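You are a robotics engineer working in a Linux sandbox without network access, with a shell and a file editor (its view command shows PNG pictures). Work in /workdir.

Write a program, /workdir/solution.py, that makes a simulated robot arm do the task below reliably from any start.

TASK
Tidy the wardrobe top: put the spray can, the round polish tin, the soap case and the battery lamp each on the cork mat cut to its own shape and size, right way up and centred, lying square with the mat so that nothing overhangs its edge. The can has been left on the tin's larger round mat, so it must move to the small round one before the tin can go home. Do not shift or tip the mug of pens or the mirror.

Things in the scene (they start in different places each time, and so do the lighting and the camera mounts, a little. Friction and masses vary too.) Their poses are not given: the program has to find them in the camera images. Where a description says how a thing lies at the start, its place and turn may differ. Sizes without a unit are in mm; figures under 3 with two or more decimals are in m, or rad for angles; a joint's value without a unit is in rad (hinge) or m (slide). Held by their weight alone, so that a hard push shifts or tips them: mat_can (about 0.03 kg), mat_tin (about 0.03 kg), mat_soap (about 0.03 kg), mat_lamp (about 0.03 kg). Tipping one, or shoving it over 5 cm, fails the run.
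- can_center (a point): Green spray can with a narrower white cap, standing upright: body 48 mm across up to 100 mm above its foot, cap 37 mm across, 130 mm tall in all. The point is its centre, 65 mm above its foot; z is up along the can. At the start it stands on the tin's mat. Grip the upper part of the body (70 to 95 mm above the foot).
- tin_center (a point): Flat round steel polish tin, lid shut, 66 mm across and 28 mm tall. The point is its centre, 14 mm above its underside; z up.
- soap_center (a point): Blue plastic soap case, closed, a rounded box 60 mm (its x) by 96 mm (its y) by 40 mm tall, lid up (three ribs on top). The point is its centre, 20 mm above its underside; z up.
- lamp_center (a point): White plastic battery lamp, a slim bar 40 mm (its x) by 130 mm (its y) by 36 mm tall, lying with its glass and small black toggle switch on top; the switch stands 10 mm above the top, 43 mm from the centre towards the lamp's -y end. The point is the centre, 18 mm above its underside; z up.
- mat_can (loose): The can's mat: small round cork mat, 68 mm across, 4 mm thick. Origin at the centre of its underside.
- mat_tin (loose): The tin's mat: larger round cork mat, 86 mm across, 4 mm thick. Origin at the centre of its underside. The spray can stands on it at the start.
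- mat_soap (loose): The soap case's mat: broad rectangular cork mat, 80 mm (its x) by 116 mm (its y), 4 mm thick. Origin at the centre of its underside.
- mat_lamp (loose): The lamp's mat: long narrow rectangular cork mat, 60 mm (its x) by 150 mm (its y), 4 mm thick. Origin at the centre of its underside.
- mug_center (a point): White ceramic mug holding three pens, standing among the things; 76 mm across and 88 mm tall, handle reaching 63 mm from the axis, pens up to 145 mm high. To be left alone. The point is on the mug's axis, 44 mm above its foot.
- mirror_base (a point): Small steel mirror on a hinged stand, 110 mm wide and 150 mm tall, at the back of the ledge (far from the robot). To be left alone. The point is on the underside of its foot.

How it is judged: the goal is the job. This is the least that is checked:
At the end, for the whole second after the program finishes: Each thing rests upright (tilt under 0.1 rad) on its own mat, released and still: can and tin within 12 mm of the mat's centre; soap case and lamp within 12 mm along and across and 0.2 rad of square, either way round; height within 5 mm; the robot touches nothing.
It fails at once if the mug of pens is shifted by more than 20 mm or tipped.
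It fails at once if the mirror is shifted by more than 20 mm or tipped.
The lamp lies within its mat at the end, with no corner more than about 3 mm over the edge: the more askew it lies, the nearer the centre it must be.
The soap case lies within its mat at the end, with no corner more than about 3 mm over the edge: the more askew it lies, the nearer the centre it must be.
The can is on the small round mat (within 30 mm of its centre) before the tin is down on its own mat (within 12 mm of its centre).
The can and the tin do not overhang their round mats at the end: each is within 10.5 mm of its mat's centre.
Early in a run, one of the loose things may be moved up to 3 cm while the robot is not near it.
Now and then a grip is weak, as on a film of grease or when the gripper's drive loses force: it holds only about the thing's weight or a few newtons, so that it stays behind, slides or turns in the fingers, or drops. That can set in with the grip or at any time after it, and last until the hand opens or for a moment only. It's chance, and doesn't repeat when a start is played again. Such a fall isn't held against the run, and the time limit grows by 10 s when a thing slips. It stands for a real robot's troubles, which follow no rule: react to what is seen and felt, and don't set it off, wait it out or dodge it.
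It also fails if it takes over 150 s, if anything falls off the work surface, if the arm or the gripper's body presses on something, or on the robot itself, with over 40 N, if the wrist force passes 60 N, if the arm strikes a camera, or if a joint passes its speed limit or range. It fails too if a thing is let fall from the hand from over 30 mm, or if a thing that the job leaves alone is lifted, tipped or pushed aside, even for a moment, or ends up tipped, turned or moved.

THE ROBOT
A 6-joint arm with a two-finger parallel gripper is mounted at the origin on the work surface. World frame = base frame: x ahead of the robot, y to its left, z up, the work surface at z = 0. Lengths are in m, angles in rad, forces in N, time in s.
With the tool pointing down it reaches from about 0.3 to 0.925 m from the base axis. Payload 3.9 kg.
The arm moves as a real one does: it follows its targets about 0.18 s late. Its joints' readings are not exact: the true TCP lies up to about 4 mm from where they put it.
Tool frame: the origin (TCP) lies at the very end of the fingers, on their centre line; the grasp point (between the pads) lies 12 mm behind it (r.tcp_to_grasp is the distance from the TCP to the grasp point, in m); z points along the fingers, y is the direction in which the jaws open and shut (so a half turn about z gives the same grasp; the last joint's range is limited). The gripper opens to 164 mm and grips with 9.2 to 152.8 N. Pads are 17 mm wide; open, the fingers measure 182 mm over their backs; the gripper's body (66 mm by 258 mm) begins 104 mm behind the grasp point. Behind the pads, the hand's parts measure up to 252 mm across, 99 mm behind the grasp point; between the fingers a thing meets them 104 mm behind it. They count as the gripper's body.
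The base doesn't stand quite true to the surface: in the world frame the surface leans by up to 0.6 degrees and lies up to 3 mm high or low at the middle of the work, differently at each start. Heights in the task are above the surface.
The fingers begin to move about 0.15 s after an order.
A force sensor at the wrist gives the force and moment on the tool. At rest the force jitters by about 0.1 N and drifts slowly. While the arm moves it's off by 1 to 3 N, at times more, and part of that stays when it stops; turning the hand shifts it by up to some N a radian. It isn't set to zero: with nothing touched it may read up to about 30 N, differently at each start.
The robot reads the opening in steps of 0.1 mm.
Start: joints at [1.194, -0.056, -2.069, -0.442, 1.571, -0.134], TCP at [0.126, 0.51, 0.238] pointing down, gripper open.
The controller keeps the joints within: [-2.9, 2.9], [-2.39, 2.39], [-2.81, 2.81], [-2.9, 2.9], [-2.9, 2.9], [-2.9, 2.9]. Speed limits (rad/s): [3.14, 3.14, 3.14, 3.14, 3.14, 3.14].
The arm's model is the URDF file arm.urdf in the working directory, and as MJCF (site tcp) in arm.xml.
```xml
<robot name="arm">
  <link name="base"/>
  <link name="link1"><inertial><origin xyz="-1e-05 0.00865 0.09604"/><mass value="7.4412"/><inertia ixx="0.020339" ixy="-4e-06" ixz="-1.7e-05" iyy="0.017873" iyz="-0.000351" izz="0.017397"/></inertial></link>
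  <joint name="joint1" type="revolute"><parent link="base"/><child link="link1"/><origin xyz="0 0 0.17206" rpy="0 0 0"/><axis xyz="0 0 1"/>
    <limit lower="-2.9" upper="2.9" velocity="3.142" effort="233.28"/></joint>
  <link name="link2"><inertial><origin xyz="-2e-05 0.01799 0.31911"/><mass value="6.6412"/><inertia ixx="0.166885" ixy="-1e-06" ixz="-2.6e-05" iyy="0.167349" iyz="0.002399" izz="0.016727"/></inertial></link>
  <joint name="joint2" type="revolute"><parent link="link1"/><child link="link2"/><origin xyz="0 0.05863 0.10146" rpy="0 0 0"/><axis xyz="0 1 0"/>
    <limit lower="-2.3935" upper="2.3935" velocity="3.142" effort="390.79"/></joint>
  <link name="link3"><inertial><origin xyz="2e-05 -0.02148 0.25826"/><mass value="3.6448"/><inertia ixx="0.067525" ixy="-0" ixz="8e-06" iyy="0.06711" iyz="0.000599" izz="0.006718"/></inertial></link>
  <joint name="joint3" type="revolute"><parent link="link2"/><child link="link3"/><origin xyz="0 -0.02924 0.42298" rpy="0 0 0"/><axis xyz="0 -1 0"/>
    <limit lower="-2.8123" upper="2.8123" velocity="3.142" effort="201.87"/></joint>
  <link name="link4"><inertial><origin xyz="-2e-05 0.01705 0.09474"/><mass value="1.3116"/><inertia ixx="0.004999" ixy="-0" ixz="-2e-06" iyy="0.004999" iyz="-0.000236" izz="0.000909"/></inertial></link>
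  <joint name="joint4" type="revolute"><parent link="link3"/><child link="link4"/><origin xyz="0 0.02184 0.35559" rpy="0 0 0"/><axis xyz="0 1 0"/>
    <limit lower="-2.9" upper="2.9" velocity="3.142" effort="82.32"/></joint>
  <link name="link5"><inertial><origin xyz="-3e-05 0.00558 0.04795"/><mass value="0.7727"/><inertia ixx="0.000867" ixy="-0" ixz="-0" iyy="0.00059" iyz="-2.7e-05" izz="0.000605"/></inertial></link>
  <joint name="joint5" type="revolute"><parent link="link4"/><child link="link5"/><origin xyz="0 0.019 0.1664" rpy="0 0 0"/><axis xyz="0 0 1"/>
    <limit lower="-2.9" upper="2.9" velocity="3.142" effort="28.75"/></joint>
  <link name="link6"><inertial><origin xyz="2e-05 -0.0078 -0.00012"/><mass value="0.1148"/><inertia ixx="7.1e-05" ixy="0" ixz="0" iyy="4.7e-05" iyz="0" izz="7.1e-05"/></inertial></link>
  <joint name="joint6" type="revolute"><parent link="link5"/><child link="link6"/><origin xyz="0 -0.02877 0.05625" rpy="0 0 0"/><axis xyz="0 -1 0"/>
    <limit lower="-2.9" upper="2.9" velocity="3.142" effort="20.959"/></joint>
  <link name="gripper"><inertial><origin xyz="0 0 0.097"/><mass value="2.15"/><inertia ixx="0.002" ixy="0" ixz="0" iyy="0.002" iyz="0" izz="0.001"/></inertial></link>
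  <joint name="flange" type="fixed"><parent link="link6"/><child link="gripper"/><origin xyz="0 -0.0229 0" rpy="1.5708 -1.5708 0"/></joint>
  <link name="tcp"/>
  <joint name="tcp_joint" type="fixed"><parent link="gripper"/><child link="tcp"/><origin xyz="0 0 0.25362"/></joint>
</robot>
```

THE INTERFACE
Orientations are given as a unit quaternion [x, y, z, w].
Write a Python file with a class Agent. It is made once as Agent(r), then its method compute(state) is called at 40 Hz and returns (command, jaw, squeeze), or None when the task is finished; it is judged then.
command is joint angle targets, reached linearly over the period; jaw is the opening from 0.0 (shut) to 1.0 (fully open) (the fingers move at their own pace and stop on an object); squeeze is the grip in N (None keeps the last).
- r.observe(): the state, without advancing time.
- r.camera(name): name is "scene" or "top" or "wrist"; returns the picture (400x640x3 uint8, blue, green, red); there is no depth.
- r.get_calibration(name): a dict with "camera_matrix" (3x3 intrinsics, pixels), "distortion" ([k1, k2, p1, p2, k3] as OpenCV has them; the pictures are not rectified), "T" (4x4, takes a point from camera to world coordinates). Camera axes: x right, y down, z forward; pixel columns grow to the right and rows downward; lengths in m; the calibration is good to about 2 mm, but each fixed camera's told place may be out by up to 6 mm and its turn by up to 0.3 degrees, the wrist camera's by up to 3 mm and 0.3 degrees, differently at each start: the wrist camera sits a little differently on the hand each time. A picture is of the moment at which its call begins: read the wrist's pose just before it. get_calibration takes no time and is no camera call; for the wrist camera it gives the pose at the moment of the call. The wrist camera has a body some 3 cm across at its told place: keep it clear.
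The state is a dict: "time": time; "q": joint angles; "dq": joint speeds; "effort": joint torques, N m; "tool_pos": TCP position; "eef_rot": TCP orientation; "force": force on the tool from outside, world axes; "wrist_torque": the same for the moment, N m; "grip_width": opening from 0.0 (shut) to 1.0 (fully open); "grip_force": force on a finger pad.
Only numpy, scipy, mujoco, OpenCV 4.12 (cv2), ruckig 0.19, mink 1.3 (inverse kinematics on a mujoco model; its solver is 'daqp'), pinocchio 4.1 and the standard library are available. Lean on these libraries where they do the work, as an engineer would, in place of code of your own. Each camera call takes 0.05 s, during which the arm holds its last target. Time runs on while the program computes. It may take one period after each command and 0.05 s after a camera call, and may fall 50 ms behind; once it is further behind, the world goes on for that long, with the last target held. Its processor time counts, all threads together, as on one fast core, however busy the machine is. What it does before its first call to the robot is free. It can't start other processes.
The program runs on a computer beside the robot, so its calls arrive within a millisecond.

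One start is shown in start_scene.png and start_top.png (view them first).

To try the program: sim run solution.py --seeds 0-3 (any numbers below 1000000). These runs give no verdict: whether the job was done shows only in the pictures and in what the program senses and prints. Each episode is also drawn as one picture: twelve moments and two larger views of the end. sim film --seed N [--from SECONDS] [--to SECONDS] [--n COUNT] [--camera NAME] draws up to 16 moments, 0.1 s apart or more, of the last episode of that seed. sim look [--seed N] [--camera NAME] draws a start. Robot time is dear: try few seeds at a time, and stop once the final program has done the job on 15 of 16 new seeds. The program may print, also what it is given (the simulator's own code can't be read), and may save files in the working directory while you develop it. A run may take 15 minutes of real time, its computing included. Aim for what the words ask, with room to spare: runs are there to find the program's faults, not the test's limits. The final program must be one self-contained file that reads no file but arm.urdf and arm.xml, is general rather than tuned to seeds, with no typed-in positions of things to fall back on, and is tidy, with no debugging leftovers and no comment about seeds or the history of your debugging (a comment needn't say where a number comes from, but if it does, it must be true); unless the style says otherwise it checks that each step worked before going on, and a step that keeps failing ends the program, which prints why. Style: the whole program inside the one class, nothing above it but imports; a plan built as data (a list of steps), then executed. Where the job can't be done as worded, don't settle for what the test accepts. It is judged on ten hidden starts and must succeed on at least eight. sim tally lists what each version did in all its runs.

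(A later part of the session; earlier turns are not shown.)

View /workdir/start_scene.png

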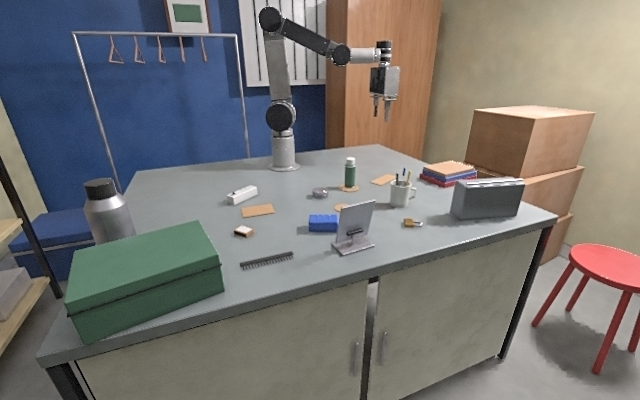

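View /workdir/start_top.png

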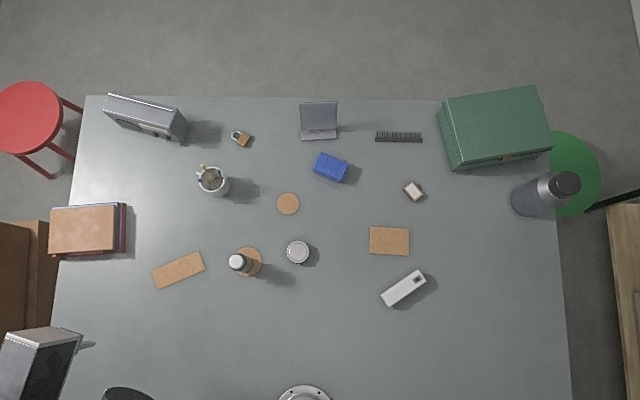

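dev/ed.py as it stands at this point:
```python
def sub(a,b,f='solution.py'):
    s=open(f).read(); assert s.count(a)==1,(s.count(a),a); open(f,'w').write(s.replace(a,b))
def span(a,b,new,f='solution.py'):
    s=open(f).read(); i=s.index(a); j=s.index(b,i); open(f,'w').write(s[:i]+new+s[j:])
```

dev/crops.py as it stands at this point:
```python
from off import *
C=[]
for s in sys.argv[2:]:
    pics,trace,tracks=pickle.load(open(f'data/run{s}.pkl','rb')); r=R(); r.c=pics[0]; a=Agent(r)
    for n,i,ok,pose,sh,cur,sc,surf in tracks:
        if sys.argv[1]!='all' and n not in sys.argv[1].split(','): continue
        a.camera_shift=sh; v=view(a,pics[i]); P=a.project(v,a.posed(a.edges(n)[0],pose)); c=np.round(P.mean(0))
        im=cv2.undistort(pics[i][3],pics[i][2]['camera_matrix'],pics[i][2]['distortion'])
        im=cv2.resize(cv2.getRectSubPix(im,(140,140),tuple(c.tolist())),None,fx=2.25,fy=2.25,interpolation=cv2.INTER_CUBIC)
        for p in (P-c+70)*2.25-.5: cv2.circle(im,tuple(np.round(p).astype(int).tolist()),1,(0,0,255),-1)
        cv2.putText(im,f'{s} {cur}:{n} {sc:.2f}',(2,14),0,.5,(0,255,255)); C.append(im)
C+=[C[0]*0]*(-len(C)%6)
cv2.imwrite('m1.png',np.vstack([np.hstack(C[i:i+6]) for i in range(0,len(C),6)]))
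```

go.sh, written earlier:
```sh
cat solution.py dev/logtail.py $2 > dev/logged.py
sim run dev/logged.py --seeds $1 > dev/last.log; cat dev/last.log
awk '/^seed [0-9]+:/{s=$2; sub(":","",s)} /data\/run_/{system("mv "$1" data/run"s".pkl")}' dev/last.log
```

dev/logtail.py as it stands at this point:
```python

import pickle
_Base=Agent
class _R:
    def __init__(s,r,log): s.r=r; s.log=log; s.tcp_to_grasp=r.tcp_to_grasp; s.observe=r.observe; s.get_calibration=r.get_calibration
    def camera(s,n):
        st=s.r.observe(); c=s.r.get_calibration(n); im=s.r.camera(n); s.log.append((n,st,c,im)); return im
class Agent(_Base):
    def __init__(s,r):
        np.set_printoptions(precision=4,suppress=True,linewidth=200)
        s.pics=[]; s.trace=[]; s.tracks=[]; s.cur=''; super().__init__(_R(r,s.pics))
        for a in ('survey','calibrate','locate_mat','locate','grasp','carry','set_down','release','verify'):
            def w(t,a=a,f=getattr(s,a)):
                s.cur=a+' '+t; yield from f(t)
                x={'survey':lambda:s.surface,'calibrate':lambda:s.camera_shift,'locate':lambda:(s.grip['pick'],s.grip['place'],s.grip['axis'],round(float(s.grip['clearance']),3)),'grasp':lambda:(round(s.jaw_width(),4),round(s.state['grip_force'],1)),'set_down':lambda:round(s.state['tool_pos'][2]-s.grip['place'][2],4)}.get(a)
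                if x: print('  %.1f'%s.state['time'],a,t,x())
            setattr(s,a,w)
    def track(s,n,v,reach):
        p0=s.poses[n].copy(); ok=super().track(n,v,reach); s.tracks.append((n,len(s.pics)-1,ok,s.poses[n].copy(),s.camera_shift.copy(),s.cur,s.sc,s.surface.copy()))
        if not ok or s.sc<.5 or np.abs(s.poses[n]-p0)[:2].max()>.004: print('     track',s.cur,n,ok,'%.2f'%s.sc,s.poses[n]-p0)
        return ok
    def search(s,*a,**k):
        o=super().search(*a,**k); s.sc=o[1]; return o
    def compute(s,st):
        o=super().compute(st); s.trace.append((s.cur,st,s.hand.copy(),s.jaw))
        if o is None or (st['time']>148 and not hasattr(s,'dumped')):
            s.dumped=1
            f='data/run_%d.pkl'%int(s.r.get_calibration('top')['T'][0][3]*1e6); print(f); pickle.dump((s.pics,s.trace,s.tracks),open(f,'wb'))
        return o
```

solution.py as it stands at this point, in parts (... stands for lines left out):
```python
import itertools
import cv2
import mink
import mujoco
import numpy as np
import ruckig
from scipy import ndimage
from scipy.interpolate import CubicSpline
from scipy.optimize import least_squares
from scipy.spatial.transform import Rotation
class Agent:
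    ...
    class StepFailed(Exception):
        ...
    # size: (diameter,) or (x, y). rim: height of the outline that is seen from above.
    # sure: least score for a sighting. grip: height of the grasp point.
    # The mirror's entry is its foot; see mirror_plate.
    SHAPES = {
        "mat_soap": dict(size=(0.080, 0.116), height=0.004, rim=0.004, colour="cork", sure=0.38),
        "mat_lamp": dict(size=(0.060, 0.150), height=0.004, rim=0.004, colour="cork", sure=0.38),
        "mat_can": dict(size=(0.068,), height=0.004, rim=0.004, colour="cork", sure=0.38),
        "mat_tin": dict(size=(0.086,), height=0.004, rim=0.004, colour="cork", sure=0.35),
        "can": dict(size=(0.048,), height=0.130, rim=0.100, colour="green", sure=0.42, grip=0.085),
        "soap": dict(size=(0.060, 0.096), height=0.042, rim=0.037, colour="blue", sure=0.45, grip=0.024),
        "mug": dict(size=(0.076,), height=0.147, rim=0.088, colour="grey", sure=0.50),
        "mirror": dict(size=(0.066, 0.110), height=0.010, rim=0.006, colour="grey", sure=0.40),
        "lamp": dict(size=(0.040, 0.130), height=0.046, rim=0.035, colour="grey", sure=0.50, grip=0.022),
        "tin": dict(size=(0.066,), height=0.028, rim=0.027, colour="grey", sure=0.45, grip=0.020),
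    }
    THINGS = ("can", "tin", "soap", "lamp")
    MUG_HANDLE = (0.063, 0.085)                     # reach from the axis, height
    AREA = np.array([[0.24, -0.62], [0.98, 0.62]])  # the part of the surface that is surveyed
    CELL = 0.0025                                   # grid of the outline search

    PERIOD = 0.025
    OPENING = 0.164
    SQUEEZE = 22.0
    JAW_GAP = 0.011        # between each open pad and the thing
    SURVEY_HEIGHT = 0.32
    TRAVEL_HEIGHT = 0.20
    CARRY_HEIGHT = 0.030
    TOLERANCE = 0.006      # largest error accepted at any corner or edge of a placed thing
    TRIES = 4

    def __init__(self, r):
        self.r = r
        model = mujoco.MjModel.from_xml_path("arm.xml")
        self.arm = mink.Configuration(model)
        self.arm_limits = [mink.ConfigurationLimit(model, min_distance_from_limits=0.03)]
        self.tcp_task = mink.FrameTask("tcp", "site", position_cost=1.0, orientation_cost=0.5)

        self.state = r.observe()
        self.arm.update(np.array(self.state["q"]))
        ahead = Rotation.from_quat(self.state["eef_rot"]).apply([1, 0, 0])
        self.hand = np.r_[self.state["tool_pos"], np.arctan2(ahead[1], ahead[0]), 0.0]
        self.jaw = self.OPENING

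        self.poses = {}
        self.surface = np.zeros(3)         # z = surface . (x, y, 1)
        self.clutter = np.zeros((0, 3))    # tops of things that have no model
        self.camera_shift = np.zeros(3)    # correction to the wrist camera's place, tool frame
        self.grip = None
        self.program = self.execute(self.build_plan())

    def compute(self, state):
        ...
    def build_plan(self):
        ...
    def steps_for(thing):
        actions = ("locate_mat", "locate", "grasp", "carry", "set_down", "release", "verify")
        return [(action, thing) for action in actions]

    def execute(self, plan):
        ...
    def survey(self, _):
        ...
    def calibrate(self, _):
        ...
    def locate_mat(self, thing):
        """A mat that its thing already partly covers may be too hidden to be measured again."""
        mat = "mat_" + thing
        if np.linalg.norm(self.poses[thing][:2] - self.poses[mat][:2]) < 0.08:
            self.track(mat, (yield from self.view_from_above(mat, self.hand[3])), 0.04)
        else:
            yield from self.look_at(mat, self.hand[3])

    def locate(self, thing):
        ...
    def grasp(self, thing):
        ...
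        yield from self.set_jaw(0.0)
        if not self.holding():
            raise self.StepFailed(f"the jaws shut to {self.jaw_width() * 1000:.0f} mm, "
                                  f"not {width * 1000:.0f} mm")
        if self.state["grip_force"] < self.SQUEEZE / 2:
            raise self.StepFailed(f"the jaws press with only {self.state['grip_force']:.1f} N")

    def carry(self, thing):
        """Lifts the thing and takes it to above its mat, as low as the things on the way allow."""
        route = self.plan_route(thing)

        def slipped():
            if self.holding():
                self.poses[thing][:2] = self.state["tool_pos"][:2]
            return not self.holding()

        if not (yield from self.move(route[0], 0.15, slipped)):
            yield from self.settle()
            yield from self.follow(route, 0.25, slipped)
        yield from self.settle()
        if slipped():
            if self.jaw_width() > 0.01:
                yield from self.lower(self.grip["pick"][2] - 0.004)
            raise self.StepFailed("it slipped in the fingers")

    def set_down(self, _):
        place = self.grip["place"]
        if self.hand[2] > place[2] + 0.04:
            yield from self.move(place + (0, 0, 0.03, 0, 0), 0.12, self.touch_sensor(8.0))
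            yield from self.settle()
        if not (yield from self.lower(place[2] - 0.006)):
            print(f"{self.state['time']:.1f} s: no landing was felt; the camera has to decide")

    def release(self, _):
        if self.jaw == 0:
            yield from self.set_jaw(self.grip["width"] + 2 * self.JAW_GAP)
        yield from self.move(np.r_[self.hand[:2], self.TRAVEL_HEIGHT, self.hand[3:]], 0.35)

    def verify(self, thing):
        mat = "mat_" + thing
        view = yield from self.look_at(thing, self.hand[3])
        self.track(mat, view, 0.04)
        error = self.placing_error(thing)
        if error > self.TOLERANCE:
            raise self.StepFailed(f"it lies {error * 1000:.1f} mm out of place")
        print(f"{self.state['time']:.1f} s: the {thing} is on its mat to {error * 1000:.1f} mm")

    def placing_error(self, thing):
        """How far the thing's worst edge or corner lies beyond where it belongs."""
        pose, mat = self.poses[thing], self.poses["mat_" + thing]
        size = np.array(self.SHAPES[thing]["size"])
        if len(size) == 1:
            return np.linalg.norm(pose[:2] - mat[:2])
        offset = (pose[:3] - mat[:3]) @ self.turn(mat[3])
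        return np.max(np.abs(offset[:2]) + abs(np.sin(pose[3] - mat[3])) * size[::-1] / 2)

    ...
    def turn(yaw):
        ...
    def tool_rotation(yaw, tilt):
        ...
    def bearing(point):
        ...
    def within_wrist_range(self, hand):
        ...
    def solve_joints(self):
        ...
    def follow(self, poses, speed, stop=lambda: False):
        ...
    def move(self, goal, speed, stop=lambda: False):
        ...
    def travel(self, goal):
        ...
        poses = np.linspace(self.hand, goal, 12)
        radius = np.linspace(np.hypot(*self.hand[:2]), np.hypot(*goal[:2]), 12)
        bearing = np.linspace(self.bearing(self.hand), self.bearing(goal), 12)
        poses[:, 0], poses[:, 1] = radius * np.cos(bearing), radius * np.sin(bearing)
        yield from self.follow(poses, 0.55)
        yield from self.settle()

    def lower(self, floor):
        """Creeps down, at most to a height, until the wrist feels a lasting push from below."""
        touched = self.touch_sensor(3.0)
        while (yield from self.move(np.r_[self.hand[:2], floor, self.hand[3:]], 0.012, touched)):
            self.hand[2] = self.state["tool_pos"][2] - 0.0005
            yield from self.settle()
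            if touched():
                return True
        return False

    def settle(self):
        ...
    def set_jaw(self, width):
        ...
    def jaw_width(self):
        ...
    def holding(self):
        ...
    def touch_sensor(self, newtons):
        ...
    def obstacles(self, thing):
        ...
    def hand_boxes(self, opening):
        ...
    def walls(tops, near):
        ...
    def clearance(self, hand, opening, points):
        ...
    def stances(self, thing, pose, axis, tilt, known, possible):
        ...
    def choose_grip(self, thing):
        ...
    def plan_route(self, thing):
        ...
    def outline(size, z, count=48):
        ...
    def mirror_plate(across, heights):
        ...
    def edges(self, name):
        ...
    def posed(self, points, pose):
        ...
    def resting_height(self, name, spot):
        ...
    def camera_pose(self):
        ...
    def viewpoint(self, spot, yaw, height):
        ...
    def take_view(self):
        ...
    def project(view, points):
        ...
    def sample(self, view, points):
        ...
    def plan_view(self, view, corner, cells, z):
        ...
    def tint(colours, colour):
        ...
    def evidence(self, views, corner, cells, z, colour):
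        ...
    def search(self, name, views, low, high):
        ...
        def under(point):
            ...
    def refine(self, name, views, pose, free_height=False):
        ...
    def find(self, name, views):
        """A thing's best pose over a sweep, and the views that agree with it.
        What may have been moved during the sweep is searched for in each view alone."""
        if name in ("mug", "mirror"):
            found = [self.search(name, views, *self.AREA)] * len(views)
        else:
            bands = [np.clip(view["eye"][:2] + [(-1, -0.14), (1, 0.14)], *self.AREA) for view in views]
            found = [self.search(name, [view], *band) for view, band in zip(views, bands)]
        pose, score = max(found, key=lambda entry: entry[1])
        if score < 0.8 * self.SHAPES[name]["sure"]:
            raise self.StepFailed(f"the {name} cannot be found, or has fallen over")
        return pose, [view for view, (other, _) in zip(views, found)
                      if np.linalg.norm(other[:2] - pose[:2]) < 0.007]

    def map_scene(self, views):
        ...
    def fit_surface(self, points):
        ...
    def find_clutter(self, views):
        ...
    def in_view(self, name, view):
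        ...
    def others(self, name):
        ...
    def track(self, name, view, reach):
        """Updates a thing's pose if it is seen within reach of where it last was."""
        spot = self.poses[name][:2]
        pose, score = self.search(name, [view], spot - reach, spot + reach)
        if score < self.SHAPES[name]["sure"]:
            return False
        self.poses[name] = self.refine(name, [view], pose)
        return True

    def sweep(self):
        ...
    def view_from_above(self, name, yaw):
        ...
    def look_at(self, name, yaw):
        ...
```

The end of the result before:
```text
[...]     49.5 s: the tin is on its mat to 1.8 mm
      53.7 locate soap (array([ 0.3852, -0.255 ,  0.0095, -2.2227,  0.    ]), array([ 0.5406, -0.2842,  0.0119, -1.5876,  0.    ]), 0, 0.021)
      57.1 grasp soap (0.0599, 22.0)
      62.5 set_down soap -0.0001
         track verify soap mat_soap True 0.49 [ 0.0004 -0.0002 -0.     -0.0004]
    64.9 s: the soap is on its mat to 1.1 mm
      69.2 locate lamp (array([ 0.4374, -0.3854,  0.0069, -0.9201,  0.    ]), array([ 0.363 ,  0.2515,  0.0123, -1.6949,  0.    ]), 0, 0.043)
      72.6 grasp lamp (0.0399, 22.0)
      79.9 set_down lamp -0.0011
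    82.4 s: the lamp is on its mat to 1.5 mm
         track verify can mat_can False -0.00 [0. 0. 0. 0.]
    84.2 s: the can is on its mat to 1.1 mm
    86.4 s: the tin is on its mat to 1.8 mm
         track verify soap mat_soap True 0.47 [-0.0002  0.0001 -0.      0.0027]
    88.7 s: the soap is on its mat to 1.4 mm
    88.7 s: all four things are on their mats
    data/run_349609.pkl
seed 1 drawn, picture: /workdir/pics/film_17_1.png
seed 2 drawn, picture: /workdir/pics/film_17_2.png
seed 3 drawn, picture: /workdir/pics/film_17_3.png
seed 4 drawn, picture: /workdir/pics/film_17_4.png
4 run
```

```bash
cd /workdir; python3 - <<'E'
import sys; sys.path.insert(0,'dev')
from ed import *
sub('''        if self.jaw == 0:
            yield from self.set_jaw(self.grip["width"] + 2 * self.JAW_GAP)
''','''        """Lets go and rises. Empty jaws stay shut, lest they knock over what fell out of them."""
        if self.jaw == 0 and self.jaw_width() > 0.01:
            yield from self.set_jaw(min(self.jaw_width() + 2 * self.JAW_GAP, self.OPENING))
''')
E
cat > dev/inject.py <<'E'

_B2=Agent
class Agent(_B2):
    CARRY_HEIGHT=0.024
    WHEN={'can':1.3,'tin':1.2,'soap':0.0,'lamp':1.4}
    def compute(s,st):
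        o=super().compute(st); T=s.__dict__.setdefault('t0',{})
        if o and s.cur.startswith('carry') and s.cur[6:] in s.WHEN:
            t=st['time']-T.setdefault(s.cur,st['time'])-s.WHEN[s.cur[6:]]
            if 0<=t<(.6 if s.cur[6:]=='soap' else .25): o=(o[0],(s.grip['width']+.001)/.164,o[2])
        return o
E
sh dev/go.sh 4-5 dev/inject.py | grep -v "locate .*array\|grasp .*(0"
```

View /workdir/pics/film_17_2.png

```text
seed 4: ran (90.84 s, 3.64 s of it while the program computed)
  peaks (forces smoothed over 0.04 s; joint_speed as a share of its limit): {'wrist_N': 6.9, 'joint_speed': 0.57}
  printed:
      10.6 survey scene [-0.0102  0.001   0.0012]
      18.4 calibrate scene [-0.0007  0.0014  0.    ]
      29.0 set_down can 0.0237
         track verify can can False 0.38 [0. 0. 0. 0.]
         track verify can can False 0.31 [0. 0. 0. 0.]
    45.5 s: verify (can) failed: the can cannot be made out from close by
         track locate_mat can mat_can False 0.36 [0. 0. 0. 0.]
         track locate_mat can mat_can False 0.36 [0. 0. 0. 0.]
    60.7 s: locate_mat (can) failed: the mat_can cannot be made out from close by
         track locate_mat can mat_can False 0.35 [0. 0. 0. 0.]
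         track locate_mat can mat_can False 0.34 [0. 0. 0. 0.]
    75.0 s: locate_mat (can) failed: the mat_can cannot be made out from close by
         track locate_mat can mat_can False 0.36 [0. 0. 0. 0.]
         track locate_mat can mat_can False 0.36 [0. 0. 0. 0.]
    89.3 s: locate_mat (can) failed: the mat_can cannot be made out from close by
    Stopping: 4 failures with the can, the last: the mat_can cannot be made out from close by
    data/run_349609.pkl
seed 5: ran (119.12 s, 3.39 s of it while the program computed)
  peaks (forces smoothed over 0.04 s; joint_speed as a share of its limit): {'wrist_N': 20.8, 'joint_speed': 0.61}
  printed:
      10.6 survey scene [ 0.002   0.0079 -0.0068]
         track calibrate scene mat_can True 0.85 [ 0.     -0.0054 -0.      0.    ]
      18.4 calibrate scene [-0.0027  0.      0.    ]
    26.2 s: carry (can) failed: it slipped in the fingers
         track locate can can True 0.80 [-0.0385  0.0276 -0.0049  0.    ]
      38.0 set_down can -0.0007
         track verify can mat_can False 0.29 [0. 0. 0. 0.]
    40.3 s: the can is on its mat to 2.2 mm
    48.5 s: carry (tin) failed: it slipped in the fingers
         track locate tin tin True 0.71 [ 0.0423 -0.0248  0.0002 -0.    ]
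      59.9 set_down tin 0.0008
    62.4 s: the tin is on its mat to 2.2 mm
      72.2 set_down soap 0.0233
         track verify soap mat_soap True 0.53 [ 0.014   0.0281  0.0002 -0.1374]
    74.6 s: verify (soap) failed: it lies 34.3 mm out of place
      83.8 set_down soap -0.0
    86.3 s: the soap is on its mat to 0.8 mm
    96.1 s: carry (lamp) failed: it slipped in the fingers
         track locate lamp lamp True 0.93 [ 0.0064  0.0127  0.0014 -0.0979]
      110.6 set_down lamp -0.0001
         track verify lamp lamp True 0.87 [ 0.0004  0.006   0.0078 -0.1511]
    113.1 s: the lamp is on its mat to 5.2 mm
         track verify can mat_can False 0.08 [0. 0. 0. 0.]
    114.6 s: the can is on its mat to 2.2 mm
    116.0 s: the tin is on its mat to 2.1 mm
    117.6 s: the soap is on its mat to 0.8 mm
    117.6 s: all four things are on their mats
    data/run_351599.pkl
seed 4 drawn, picture: /workdir/pics/film_19_4.png
seed 5 drawn, picture: /workdir/pics/film_19_5.png
2 run
```

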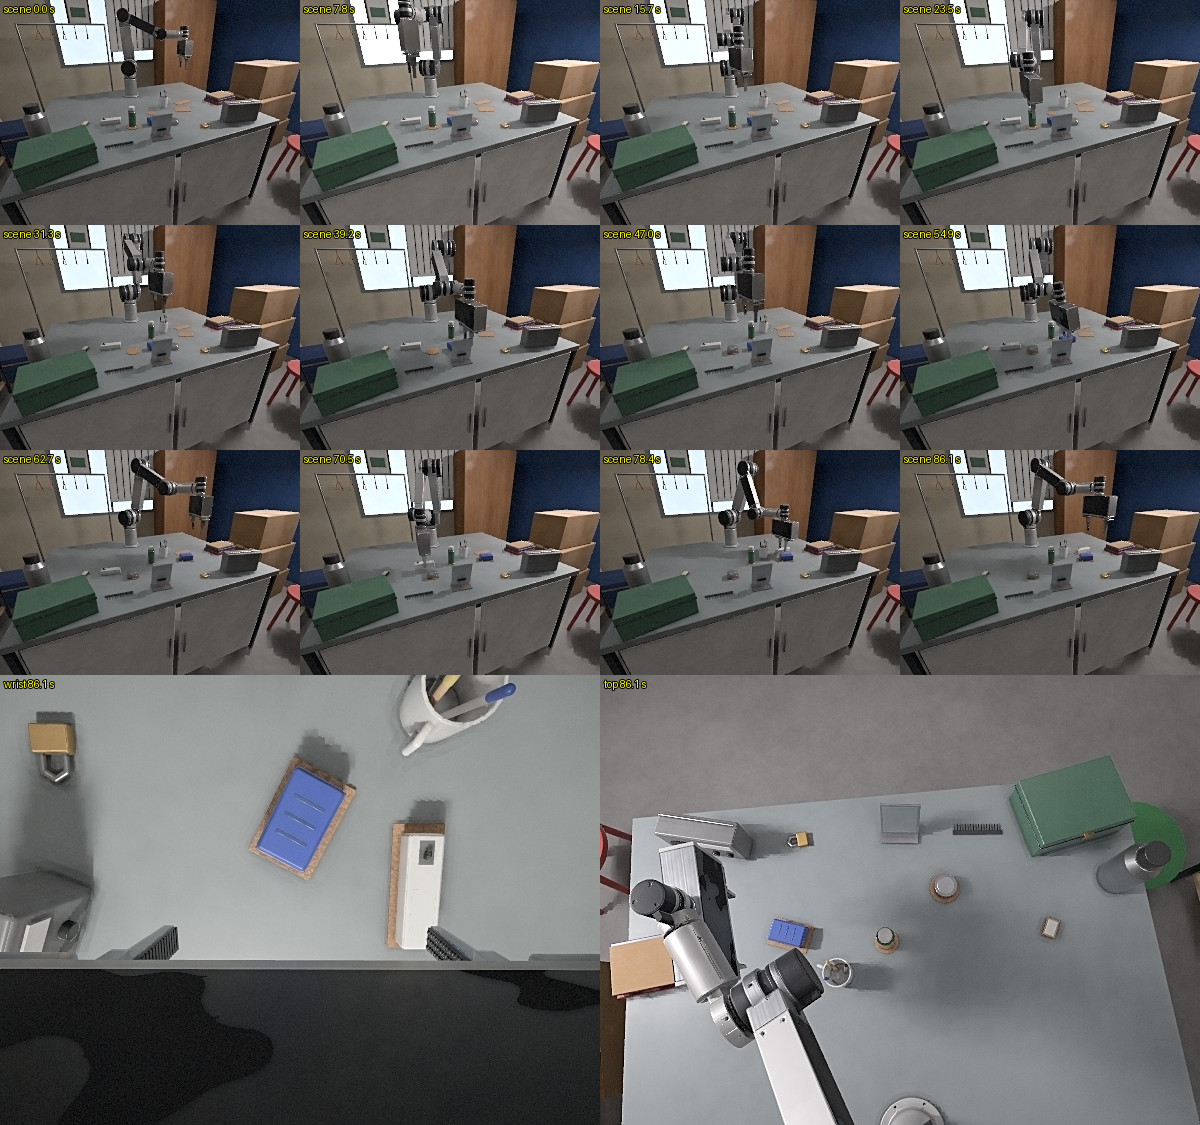

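```bash
cd /workdir; python3 dev/crops.py can,lamp,mat_lamp,mat_soap 4 5; sim film --seed 4 --from 25.4 --to 30.4 --n 12 --camera wrist
```

View /workdir/m1.png

```text
picture: /workdir/pics/part_0_4.png
```

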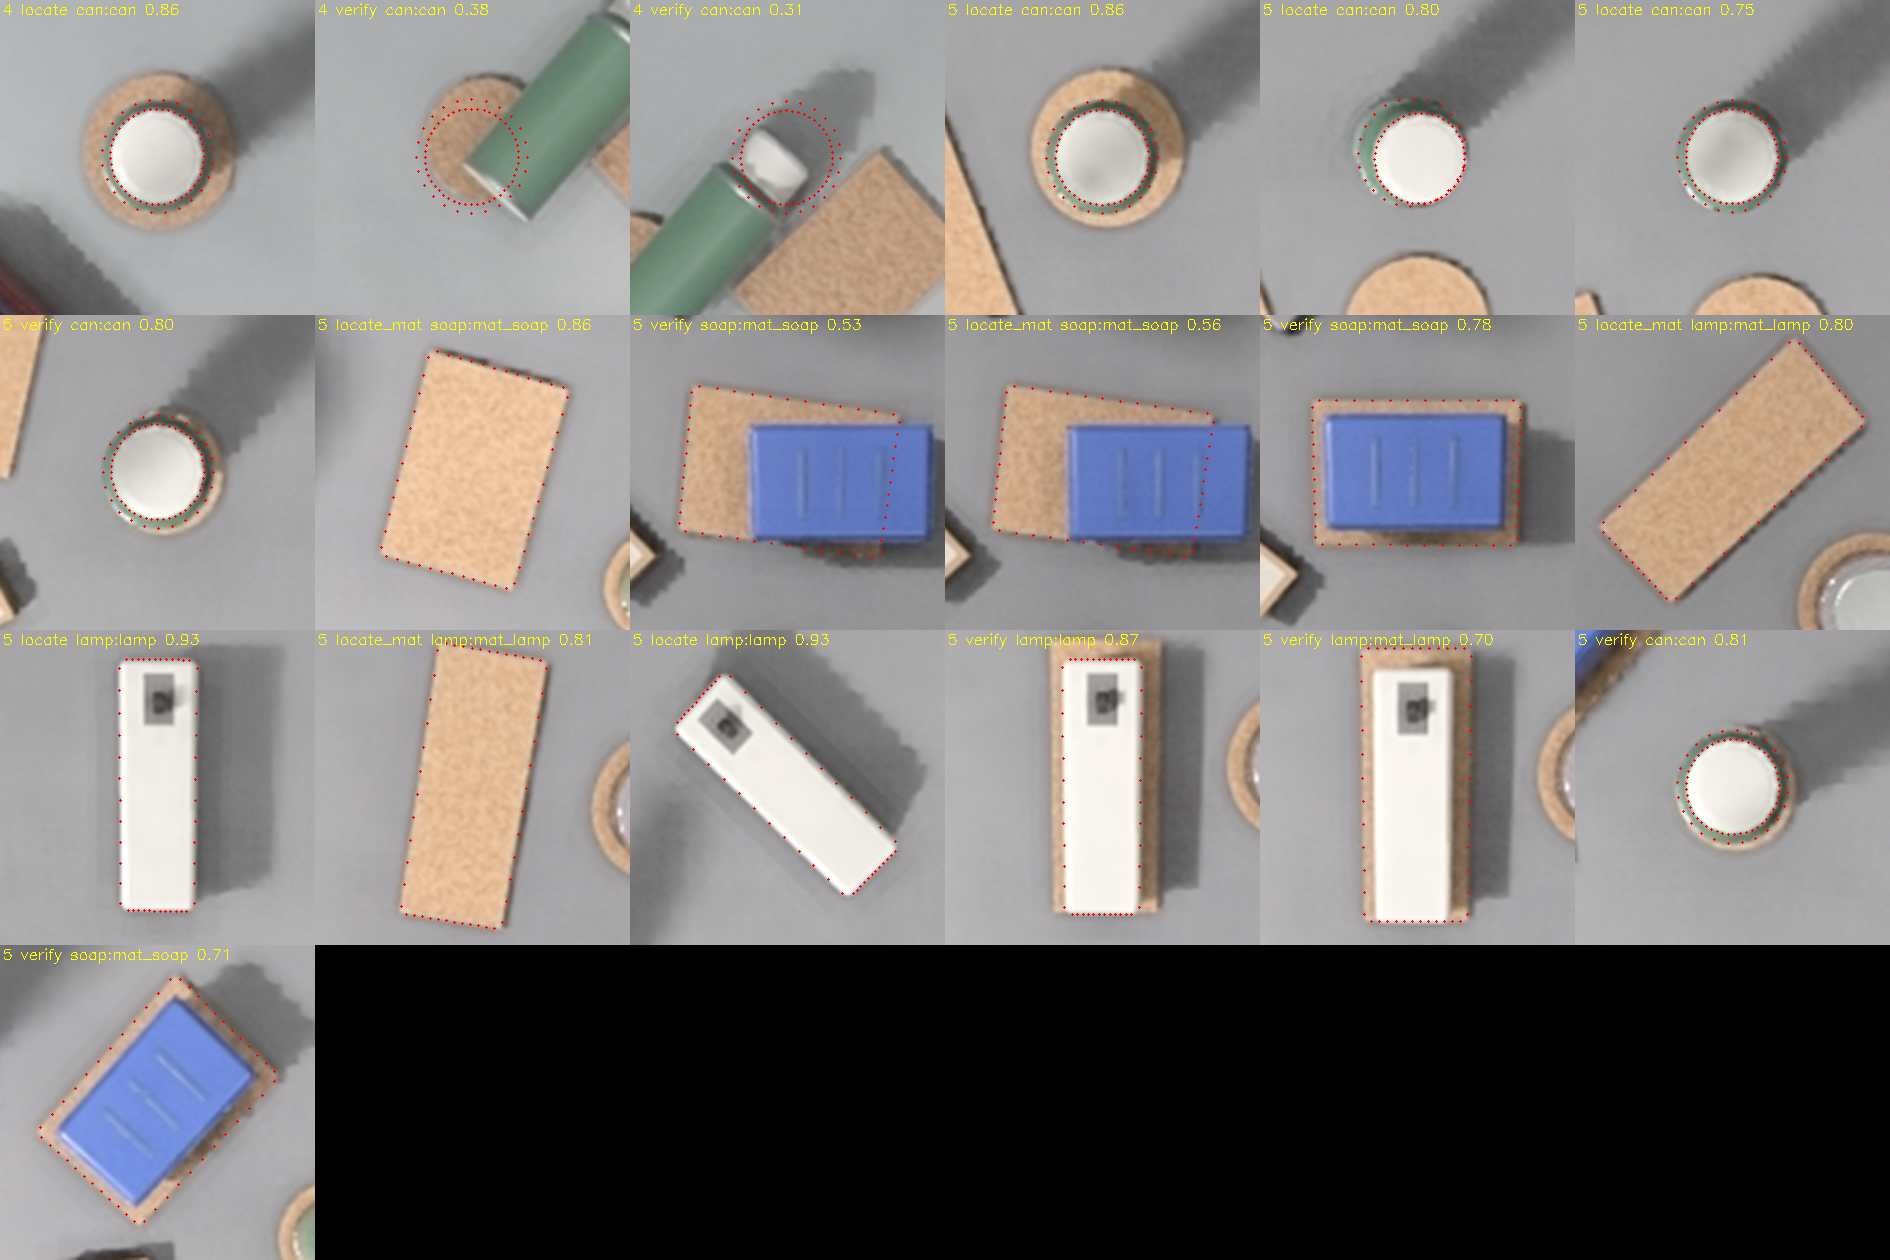

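```bash
cd /workdir; grep "locate lamp (" dev/last.log; python3 - <<'E'
import sys; sys.path.insert(0,'dev')
from ed import *
sub("    CARRY_HEIGHT = 0.030\n","    CARRY_HEIGHT = 0.040   # more than the fingers overlap a thing, so one that slides is not dragged\n")
sub('"grasp", "carry",','"grasp", "lift", "carry",')
span("    def carry(self","    def release",'''    def lift(self, thing):
        """Raises the thing, and checks that its outline has kept its place in the wrist picture."""
        self.route = self.plan_route(thing)
        view = self.take_view()
        spot = self.poses[thing][:2].copy()
        _, before = self.search(thing, [view], spot - 0.006, spot + 0.006)
        yield from self.bear(thing, np.array([self.hand, self.route[0]]), 0.12)
        view["picture"] = self.take_view()["picture"]
        _, after = self.search(thing, [view], spot - 0.006, spot + 0.006)
        if after < 0.5 * before:
            yield from self.lower(self.grip["pick"][2] - 0.004)
            raise self.StepFailed("it slid or turned in the fingers")

    def carry(self, thing):
        """The can goes slowly, so that it would stay standing if it fell."""
        yield from self.bear(thing, self.route, 0.12 if thing == "can" else 0.25)

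    def set_down(self, _):
        place = self.grip["place"]
        if self.hand[2] > place[2] + 0.055:
            yield from self.move(place + (0, 0, 0.035, 0, 0), 0.12, self.touch_sensor(8.0))
            yield from self.settle()
        if not (yield from self.lower(place[2] - 0.006)):
            raise self.StepFailed("no landing was felt")

''')
sub("    def lower(self, floor):",'''    def bear(self, thing, poses, speed):
        """Follows poses with a thing in the hand. If the jaws close further it has slipped:
        the hand stops, and puts down whatever it still has hold of."""
        def slipped():
            if self.holding():
                self.poses[thing][:2] = self.state["tool_pos"][:2]
            return not self.holding()

        stopped = yield from self.follow(poses, speed, slipped)
        yield from self.settle()
        if stopped or slipped():
            yield from self.set_jaw(0.0)
            if self.jaw_width() > 0.01:
                yield from self.lower(self.grip["pick"][2] - 0.004)
            raise self.StepFailed("it slipped from the fingers")

    def lower(self, floor):''')
sub("        self.grip = None\n","        self.grip = None\n        self.route = None\n")
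sub("if score < 0.8 * self.SHAPES","if score < self.SHAPES")
sub('colour="cork", sure=0.35','colour="cork", sure=0.28')
sub('rim=0.088, colour="grey", sure=0.50','rim=0.088, colour="grey", sure=0.45')
sub("self.poses[mat][:2]) < 0.08:","self.poses[mat][:2]) < 0.10:")
sub('''self.hand[3])), 0.04)''','''self.hand[3])), 0.05)''')
sub('''        self.track(mat, view, 0.04)
''','''        self.track(mat, view, 0.05)
        if thing == "lamp" and not self.switch_on_top(view):
            raise self.StepFailed("it is not the right way up")
''')
sub("    def placing_error",'''    def switch_on_top(self, view):
        """Whether the lamp shows its dark switch towards one end."""
        ends = np.array([[(0, side * y, 0.04) for y in np.linspace(0.036, 0.05, 8)] for side in (-1, 1)])
        brightness = self.sample(view, self.posed(ends, self.poses["lamp"]))[0].mean(axis=(1, 2))
        return brightness.min() < 0.8 * brightness.max()

    def placing_error''')
sub("o=super().search(*a,**k); s.sc=o[1]; return o","o=super().search(*a,**k); s.sc=o[1]\n        if s.cur.startswith('lift'): print('      inhand',a[0],'%.3f'%o[1])\n        return o",'dev/logtail.py')
sub("'grasp','carry'","'grasp','lift','carry'",'dev/logtail.py')
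E
cat > dev/inject.py <<'E'

_B2=Agent
class Agent(_B2):
    WHEN={'carry can':(1.0,.2),'lift soap':(0,.45),'set_down tin':(1.5,.3),'lift lamp':(0.0,.42)}
    def plan_route(s,t):
        s.CARRY_HEIGHT=.028 if t=='can' and 'carry can' not in s.t0 else .04
        if t=='can' and 'carry can' not in s.t0: pass
        return super().plan_route(t)
    SHAPES=dict(_B2.SHAPES,can=dict(_B2.SHAPES['can'],grip=.097))
    def compute(s,st):
        T=s.__dict__.setdefault('t0',{}); o=super().compute(st)
        if o and s.cur in s.WHEN:
            a,d=s.WHEN[s.cur]; t=st['time']-T.setdefault(s.cur,st['time'])-a
            if 0<=t<d: o=(o[0],(s.grip['width']+.001)/.164,o[2])
        return o
E
sh dev/go.sh 4 dev/inject.py | grep -v "locate .*array\|grasp .*(0"; sh dev/go.sh 6-9
```

```text
      90.0 locate lamp (array([ 0.3643, -0.3003,  0.0021, -0.9768,  0.    ]), array([ 0.529 ,  0.3163,  0.0113, -1.2244,  0.    ]), 0, 0.033)
      100.6 locate lamp (array([ 0.3508, -0.1202,  0.0035, -1.0748,  0.    ]), array([ 0.5291,  0.3163,  0.0113, -1.2244,  0.    ]), 0, 0.033)
seed 4: ran (100.57 s, 3.77 s of it while the program computed)
  peaks (forces smoothed over 0.04 s; joint_speed as a share of its limit): {'wrist_N': 18.98, 'joint_speed': 0.57}
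  printed:
      10.6 survey scene [-0.0102  0.001   0.0012]
      18.4 calibrate scene [-0.0007  0.0014  0.    ]
          inhand can 0.096
          inhand can 0.096
    28.1 s: carry (can) failed: it slipped from the fingers
         track locate can can True 0.75 [-0.0055  0.0041 -0.0039  0.    ]
          inhand can 0.088
          inhand can 0.112
      45.6 set_down can 0.002
         track verify can mat_can False 0.01 [0. 0. 0. 0.]
    47.9 s: the can is on its mat to 1.2 mm
          inhand tin 0.099
          inhand tin 0.076
      60.1 set_down tin 0.0186
    62.7 s: the tin is on its mat to 1.7 mm
          inhand soap 0.122
          inhand soap 0.072
      74.2 set_down soap 0.0293
    76.6 s: the soap is on its mat to 1.0 mm
          inhand lamp 0.212
          inhand lamp 0.174
      90.3 set_down lamp 0.0263
    92.7 s: the lamp is on its mat to 1.3 mm
         track verify can mat_can False 0.01 [0. 0. 0. 0.]
    94.6 s: the can is on its mat to 1.2 mm
    96.7 s: the tin is on its mat to 1.7 mm
         track verify soap mat_soap True 0.48 [-0.0002  0.     -0.      0.0006]
    99.0 s: the soap is on its mat to 1.3 mm
    99.0 s: all four things are on their mats
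    data/run_349609.pkl
seed 4 drawn, picture: /workdir/pics/film_20_4.png
1 run
seed 6: ran (91.7 s, 3.48 s of it while the program computed)
  peaks (forces smoothed over 0.04 s; joint_speed as a share of its limit): {'wrist_N': 25.03, 'joint_speed': 0.64}
  printed:
      10.6 survey scene [-0.0106  0.0067  0.0054]
      18.6 calibrate scene [0.0003 0.0006 0.    ]
      20.4 locate can (array([ 0.6063, -0.2239,  0.0749, -1.5708,  0.    ]), array([ 0.6607,  0.071 ,  0.0764, -1.5708,  0.    ]), 0, 0.06)
      23.9 grasp can (0.0475, 21.9)
          inhand can 0.189
          inhand can 0.190
      31.9 set_down can -0.0015
         track verify can mat_can False 0.10 [0. 0. 0. 0.]
    34.2 s: the can is on its mat to 1.7 mm
      36.8 locate tin (array([ 0.5529, -0.0742,  0.0075, -1.5708,  0.    ]), array([ 0.5966, -0.2218,  0.0101, -1.5708,  0.    ]), 0, 0.026)
      40.1 grasp tin (0.0656, 22.0)
          inhand tin 0.098
          inhand tin 0.080
      46.2 set_down tin 0.0004
    48.7 s: the tin is on its mat to 1.5 mm
      53.3 locate soap (array([ 0.4724, -0.506 ,  0.0094, -1.6094,  0.    ]), array([ 0.3707,  0.34  ,  0.0202, -1.2147,  0.    ]), 0, 0.05)
      56.7 grasp soap (0.0599, 22.0)
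          inhand soap 0.137
          inhand soap 0.148
      67.1 set_down soap -0.0034
    69.6 s: the soap is on its mat to 1.2 mm
      73.3 locate lamp (array([ 0.4689, -0.199 ,  0.0096,  0.3756,  0.    ]), array([0.5809, 0.0656, 0.0141, 0.2896, 0.    ]), 1, 0.023)
      76.8 grasp lamp (0.1298, 22.0)
          inhand lamp 0.054
          inhand lamp 0.043
      83.2 set_down lamp 0.0033
    85.7 s: the lamp is on its mat to 0.8 mm
         track verify can mat_can False 0.06 [0. 0. 0. 0.]
    86.7 s: the can is on its mat to 1.7 mm
    88.1 s: the tin is on its mat to 1.6 mm
    90.2 s: the soap is on its mat to 1.5 mm
    90.2 s: all four things are on their mats
    data/run_387116.pkl
seed 7: ran (90.49 s, 3.44 s of it while the program computed)
  peaks (forces smoothed over 0.04 s; joint_speed as a share of its limit): {'wrist_N': 22.33, 'joint_speed': 0.61}
  printed:
      10.7 survey scene [-0.0017  0.0063 -0.0023]
      18.5 calibrate scene [0.0006 0.0017 0.    ]
      20.4 locate can (array([ 0.6615,  0.2137,  0.0754, -1.5708,  0.    ]), array([ 0.6105, -0.0167,  0.0741, -1.5708,  0.    ]), 0, 0.058)
      23.8 grasp can (0.0475, 22.0)
          inhand can 0.191
          inhand can 0.190
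      31.1 set_down can -0.0004
         track verify can mat_can False 0.00 [0. 0. 0. 0.]
    33.4 s: the can is on its mat to 1.5 mm
      36.5 locate tin (array([ 0.6645, -0.1821,  0.0039, -1.0472,  0.    ]), array([ 0.6665,  0.2146,  0.0105, -1.0472,  0.    ]), 0, 0.027)
      39.8 grasp tin (0.0656, 22.0)
          inhand tin 0.098
          inhand tin 0.078
      46.9 set_down tin 0.0007
    49.3 s: the tin is on its mat to 1.7 mm
      53.6 locate soap (array([ 0.5428, -0.1918,  0.0081,  1.1945,  0.    ]), array([0.3856, 0.3375, 0.0157, 1.3562, 0.    ]), 0, 0.034)
      57.0 grasp soap (0.0599, 22.0)
          inhand soap 0.124
          inhand soap 0.127
      65.0 set_down soap 0.0004
    67.5 s: the soap is on its mat to 1.2 mm
      72.2 locate lamp (array([ 0.4741, -0.4593,  0.0045, -0.9981,  0.    ]), array([ 0.6322, -0.3424,  0.009 , -1.5097,  0.    ]), 0, 0.1)
      75.7 grasp lamp (0.0399, 22.0)
          inhand lamp 0.211
          inhand lamp 0.197
      82.3 set_down lamp -0.0006
    84.7 s: the lamp is on its mat to 0.7 mm
         track verify can mat_can False 0.00 [0. 0. 0. 0.]
    86.2 s: the can is on its mat to 1.6 mm
    87.5 s: the tin is on its mat to 1.7 mm
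         track verify soap mat_soap True 0.47 [0.0003 0.0001 0.     0.0008]
    89.0 s: the soap is on its mat to 1.1 mm
    89.0 s: all four things are on their mats
    data/run_332640.pkl
seed 8: ran (94.39 s, 3.27 s of it while the program computed)
  peaks (forces smoothed over 0.04 s; joint_speed as a share of its limit): {'wrist_N': 18.34, 'joint_speed': 0.58}
  printed:
      10.6 survey scene [ 0.0004 -0.001  -0.0042]
      19.2 calibrate scene [0.0006 0.0011 0.    ]
      21.7 locate can (array([ 0.486 , -0.1625,  0.0737, -0.7854,  0.    ]), array([ 0.3968,  0.3937,  0.0731, -0.7854,  0.    ]), 0, 0.1)
      25.2 grasp can (0.0475, 22.0)
          inhand can 0.148
          inhand can 0.153
      35.2 set_down can 0.0001
         track verify can mat_can False 0.15 [0. 0. 0. 0.]
    37.5 s: the can is on its mat to 2.3 mm
      40.9 locate tin (array([ 0.5598,  0.0574,  0.0045, -0.7854,  0.    ]), array([ 0.4918, -0.1652,  0.0087, -0.7854,  0.    ]), 0, 0.05)
      44.2 grasp tin (0.0656, 22.0)
          inhand tin 0.089
          inhand tin 0.072
      50.6 set_down tin 0.0005
    53.1 s: the tin is on its mat to 1.7 mm
      55.7 locate soap (array([ 0.5668, -0.3035,  0.0089, -1.624 ,  0.    ]), array([ 0.6526, -0.1653,  0.0128, -1.8132,  0.    ]), 0, 0.068)
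      59.1 grasp soap (0.0599, 22.0)
          inhand soap 0.133
          inhand soap 0.140
      65.3 set_down soap -0.0004
    67.7 s: the soap is on its mat to 1.1 mm
      71.7 locate lamp (array([ 0.558 ,  0.2215,  0.0065, -1.7335,  0.2   ]), array([ 0.3861, -0.4607,  0.0112, -1.6454,  0.2   ]), 0, 0.024)
      75.3 grasp lamp (0.0399, 22.0)
          inhand lamp 0.169
          inhand lamp 0.130
      84.3 set_down lamp 0.0001
         track verify lamp lamp True 0.90 [ 0.0007 -0.0049  0.0046  0.0882]
    87.0 s: the lamp is on its mat to 2.0 mm
         track verify can mat_can False 0.04 [0. 0. 0. 0.]
    89.6 s: the can is on its mat to 2.3 mm
    91.6 s: the tin is on its mat to 1.8 mm
    92.9 s: the soap is on its mat to 1.3 mm
    92.9 s: all four things are on their mats
    data/run_377565.pkl
seed 9: ran (108.57 s, 3.34 s of it while the program computed)
  peaks (forces smoothed over 0.04 s; joint_speed as a share of its limit): {'wrist_N': 22.82, 'joint_speed': 0.57}
  printed:
      10.6 survey scene [-0.0082 -0.0006  0.0001]
      18.5 calibrate scene [-0.0013 -0.0005 -0.    ]
         track locate can can False 0.34 [0. 0. 0. 0.]
      35.4 locate can (array([ 0.4845, -0.3386,  0.0738, -1.309 ,  0.    ]), array([ 0.6513,  0.0924,  0.0722, -1.309 ,  0.    ]), 0, 0.093)
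      38.9 grasp can (0.0474, 21.9)
          inhand can 0.143
          inhand can 0.130
      48.3 set_down can -0.0015
         track verify can mat_can False 0.00 [0. 0. 0. 0.]
    50.6 s: the can is on its mat to 2.1 mm
         track locate tin soap False 0.30 [0. 0. 0. 0.]
      54.4 locate tin (array([ 0.3943,  0.2734,  0.0052, -1.309 ,  0.    ]), array([ 0.4924, -0.3375,  0.0087, -1.309 ,  0.    ]), 0, 0.033)
      57.8 grasp tin (0.0656, 22.0)
          inhand tin 0.062
          inhand tin 0.042
      65.7 set_down tin 0.0012
    68.1 s: the tin is on its mat to 1.9 mm
      71.3 locate soap (array([ 0.4157,  0.3827,  0.0089, -1.0731,  0.    ]), array([ 0.4826, -0.0056,  0.0126, -2.0019,  0.    ]), 0, 0.042)
      74.7 grasp soap (0.0599, 22.0)
          inhand soap 0.093
          inhand soap 0.113
      81.8 set_down soap 0.0018
    84.2 s: the soap is on its mat to 1.4 mm
      87.8 locate lamp (array([ 0.65  , -0.1916,  0.0053, -1.3338,  0.    ]), array([ 0.57  ,  0.3504,  0.0097, -1.2833,  0.    ]), 0, 0.051)
      91.2 grasp lamp (0.0399, 22.0)
          inhand lamp 0.203
          inhand lamp 0.134
      99.9 set_down lamp -0.0016
    102.4 s: the lamp is on its mat to 2.4 mm
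         track verify can mat_can False 0.00 [0. 0. 0. 0.]
    103.8 s: the can is on its mat to 2.1 mm
    105.5 s: the tin is on its mat to 1.9 mm
    107.0 s: the soap is on its mat to 1.5 mm
    107.0 s: all four things are on their mats
    data/run_359941.pkl
seed 6 drawn, picture: /workdir/pics/film_24_6.png
seed 7 drawn, picture: /workdir/pics/film_24_7.png
seed 8 drawn, picture: /workdir/pics/film_24_8.png
seed 9 drawn, picture: /workdir/pics/film_24_9.png
4 run
```

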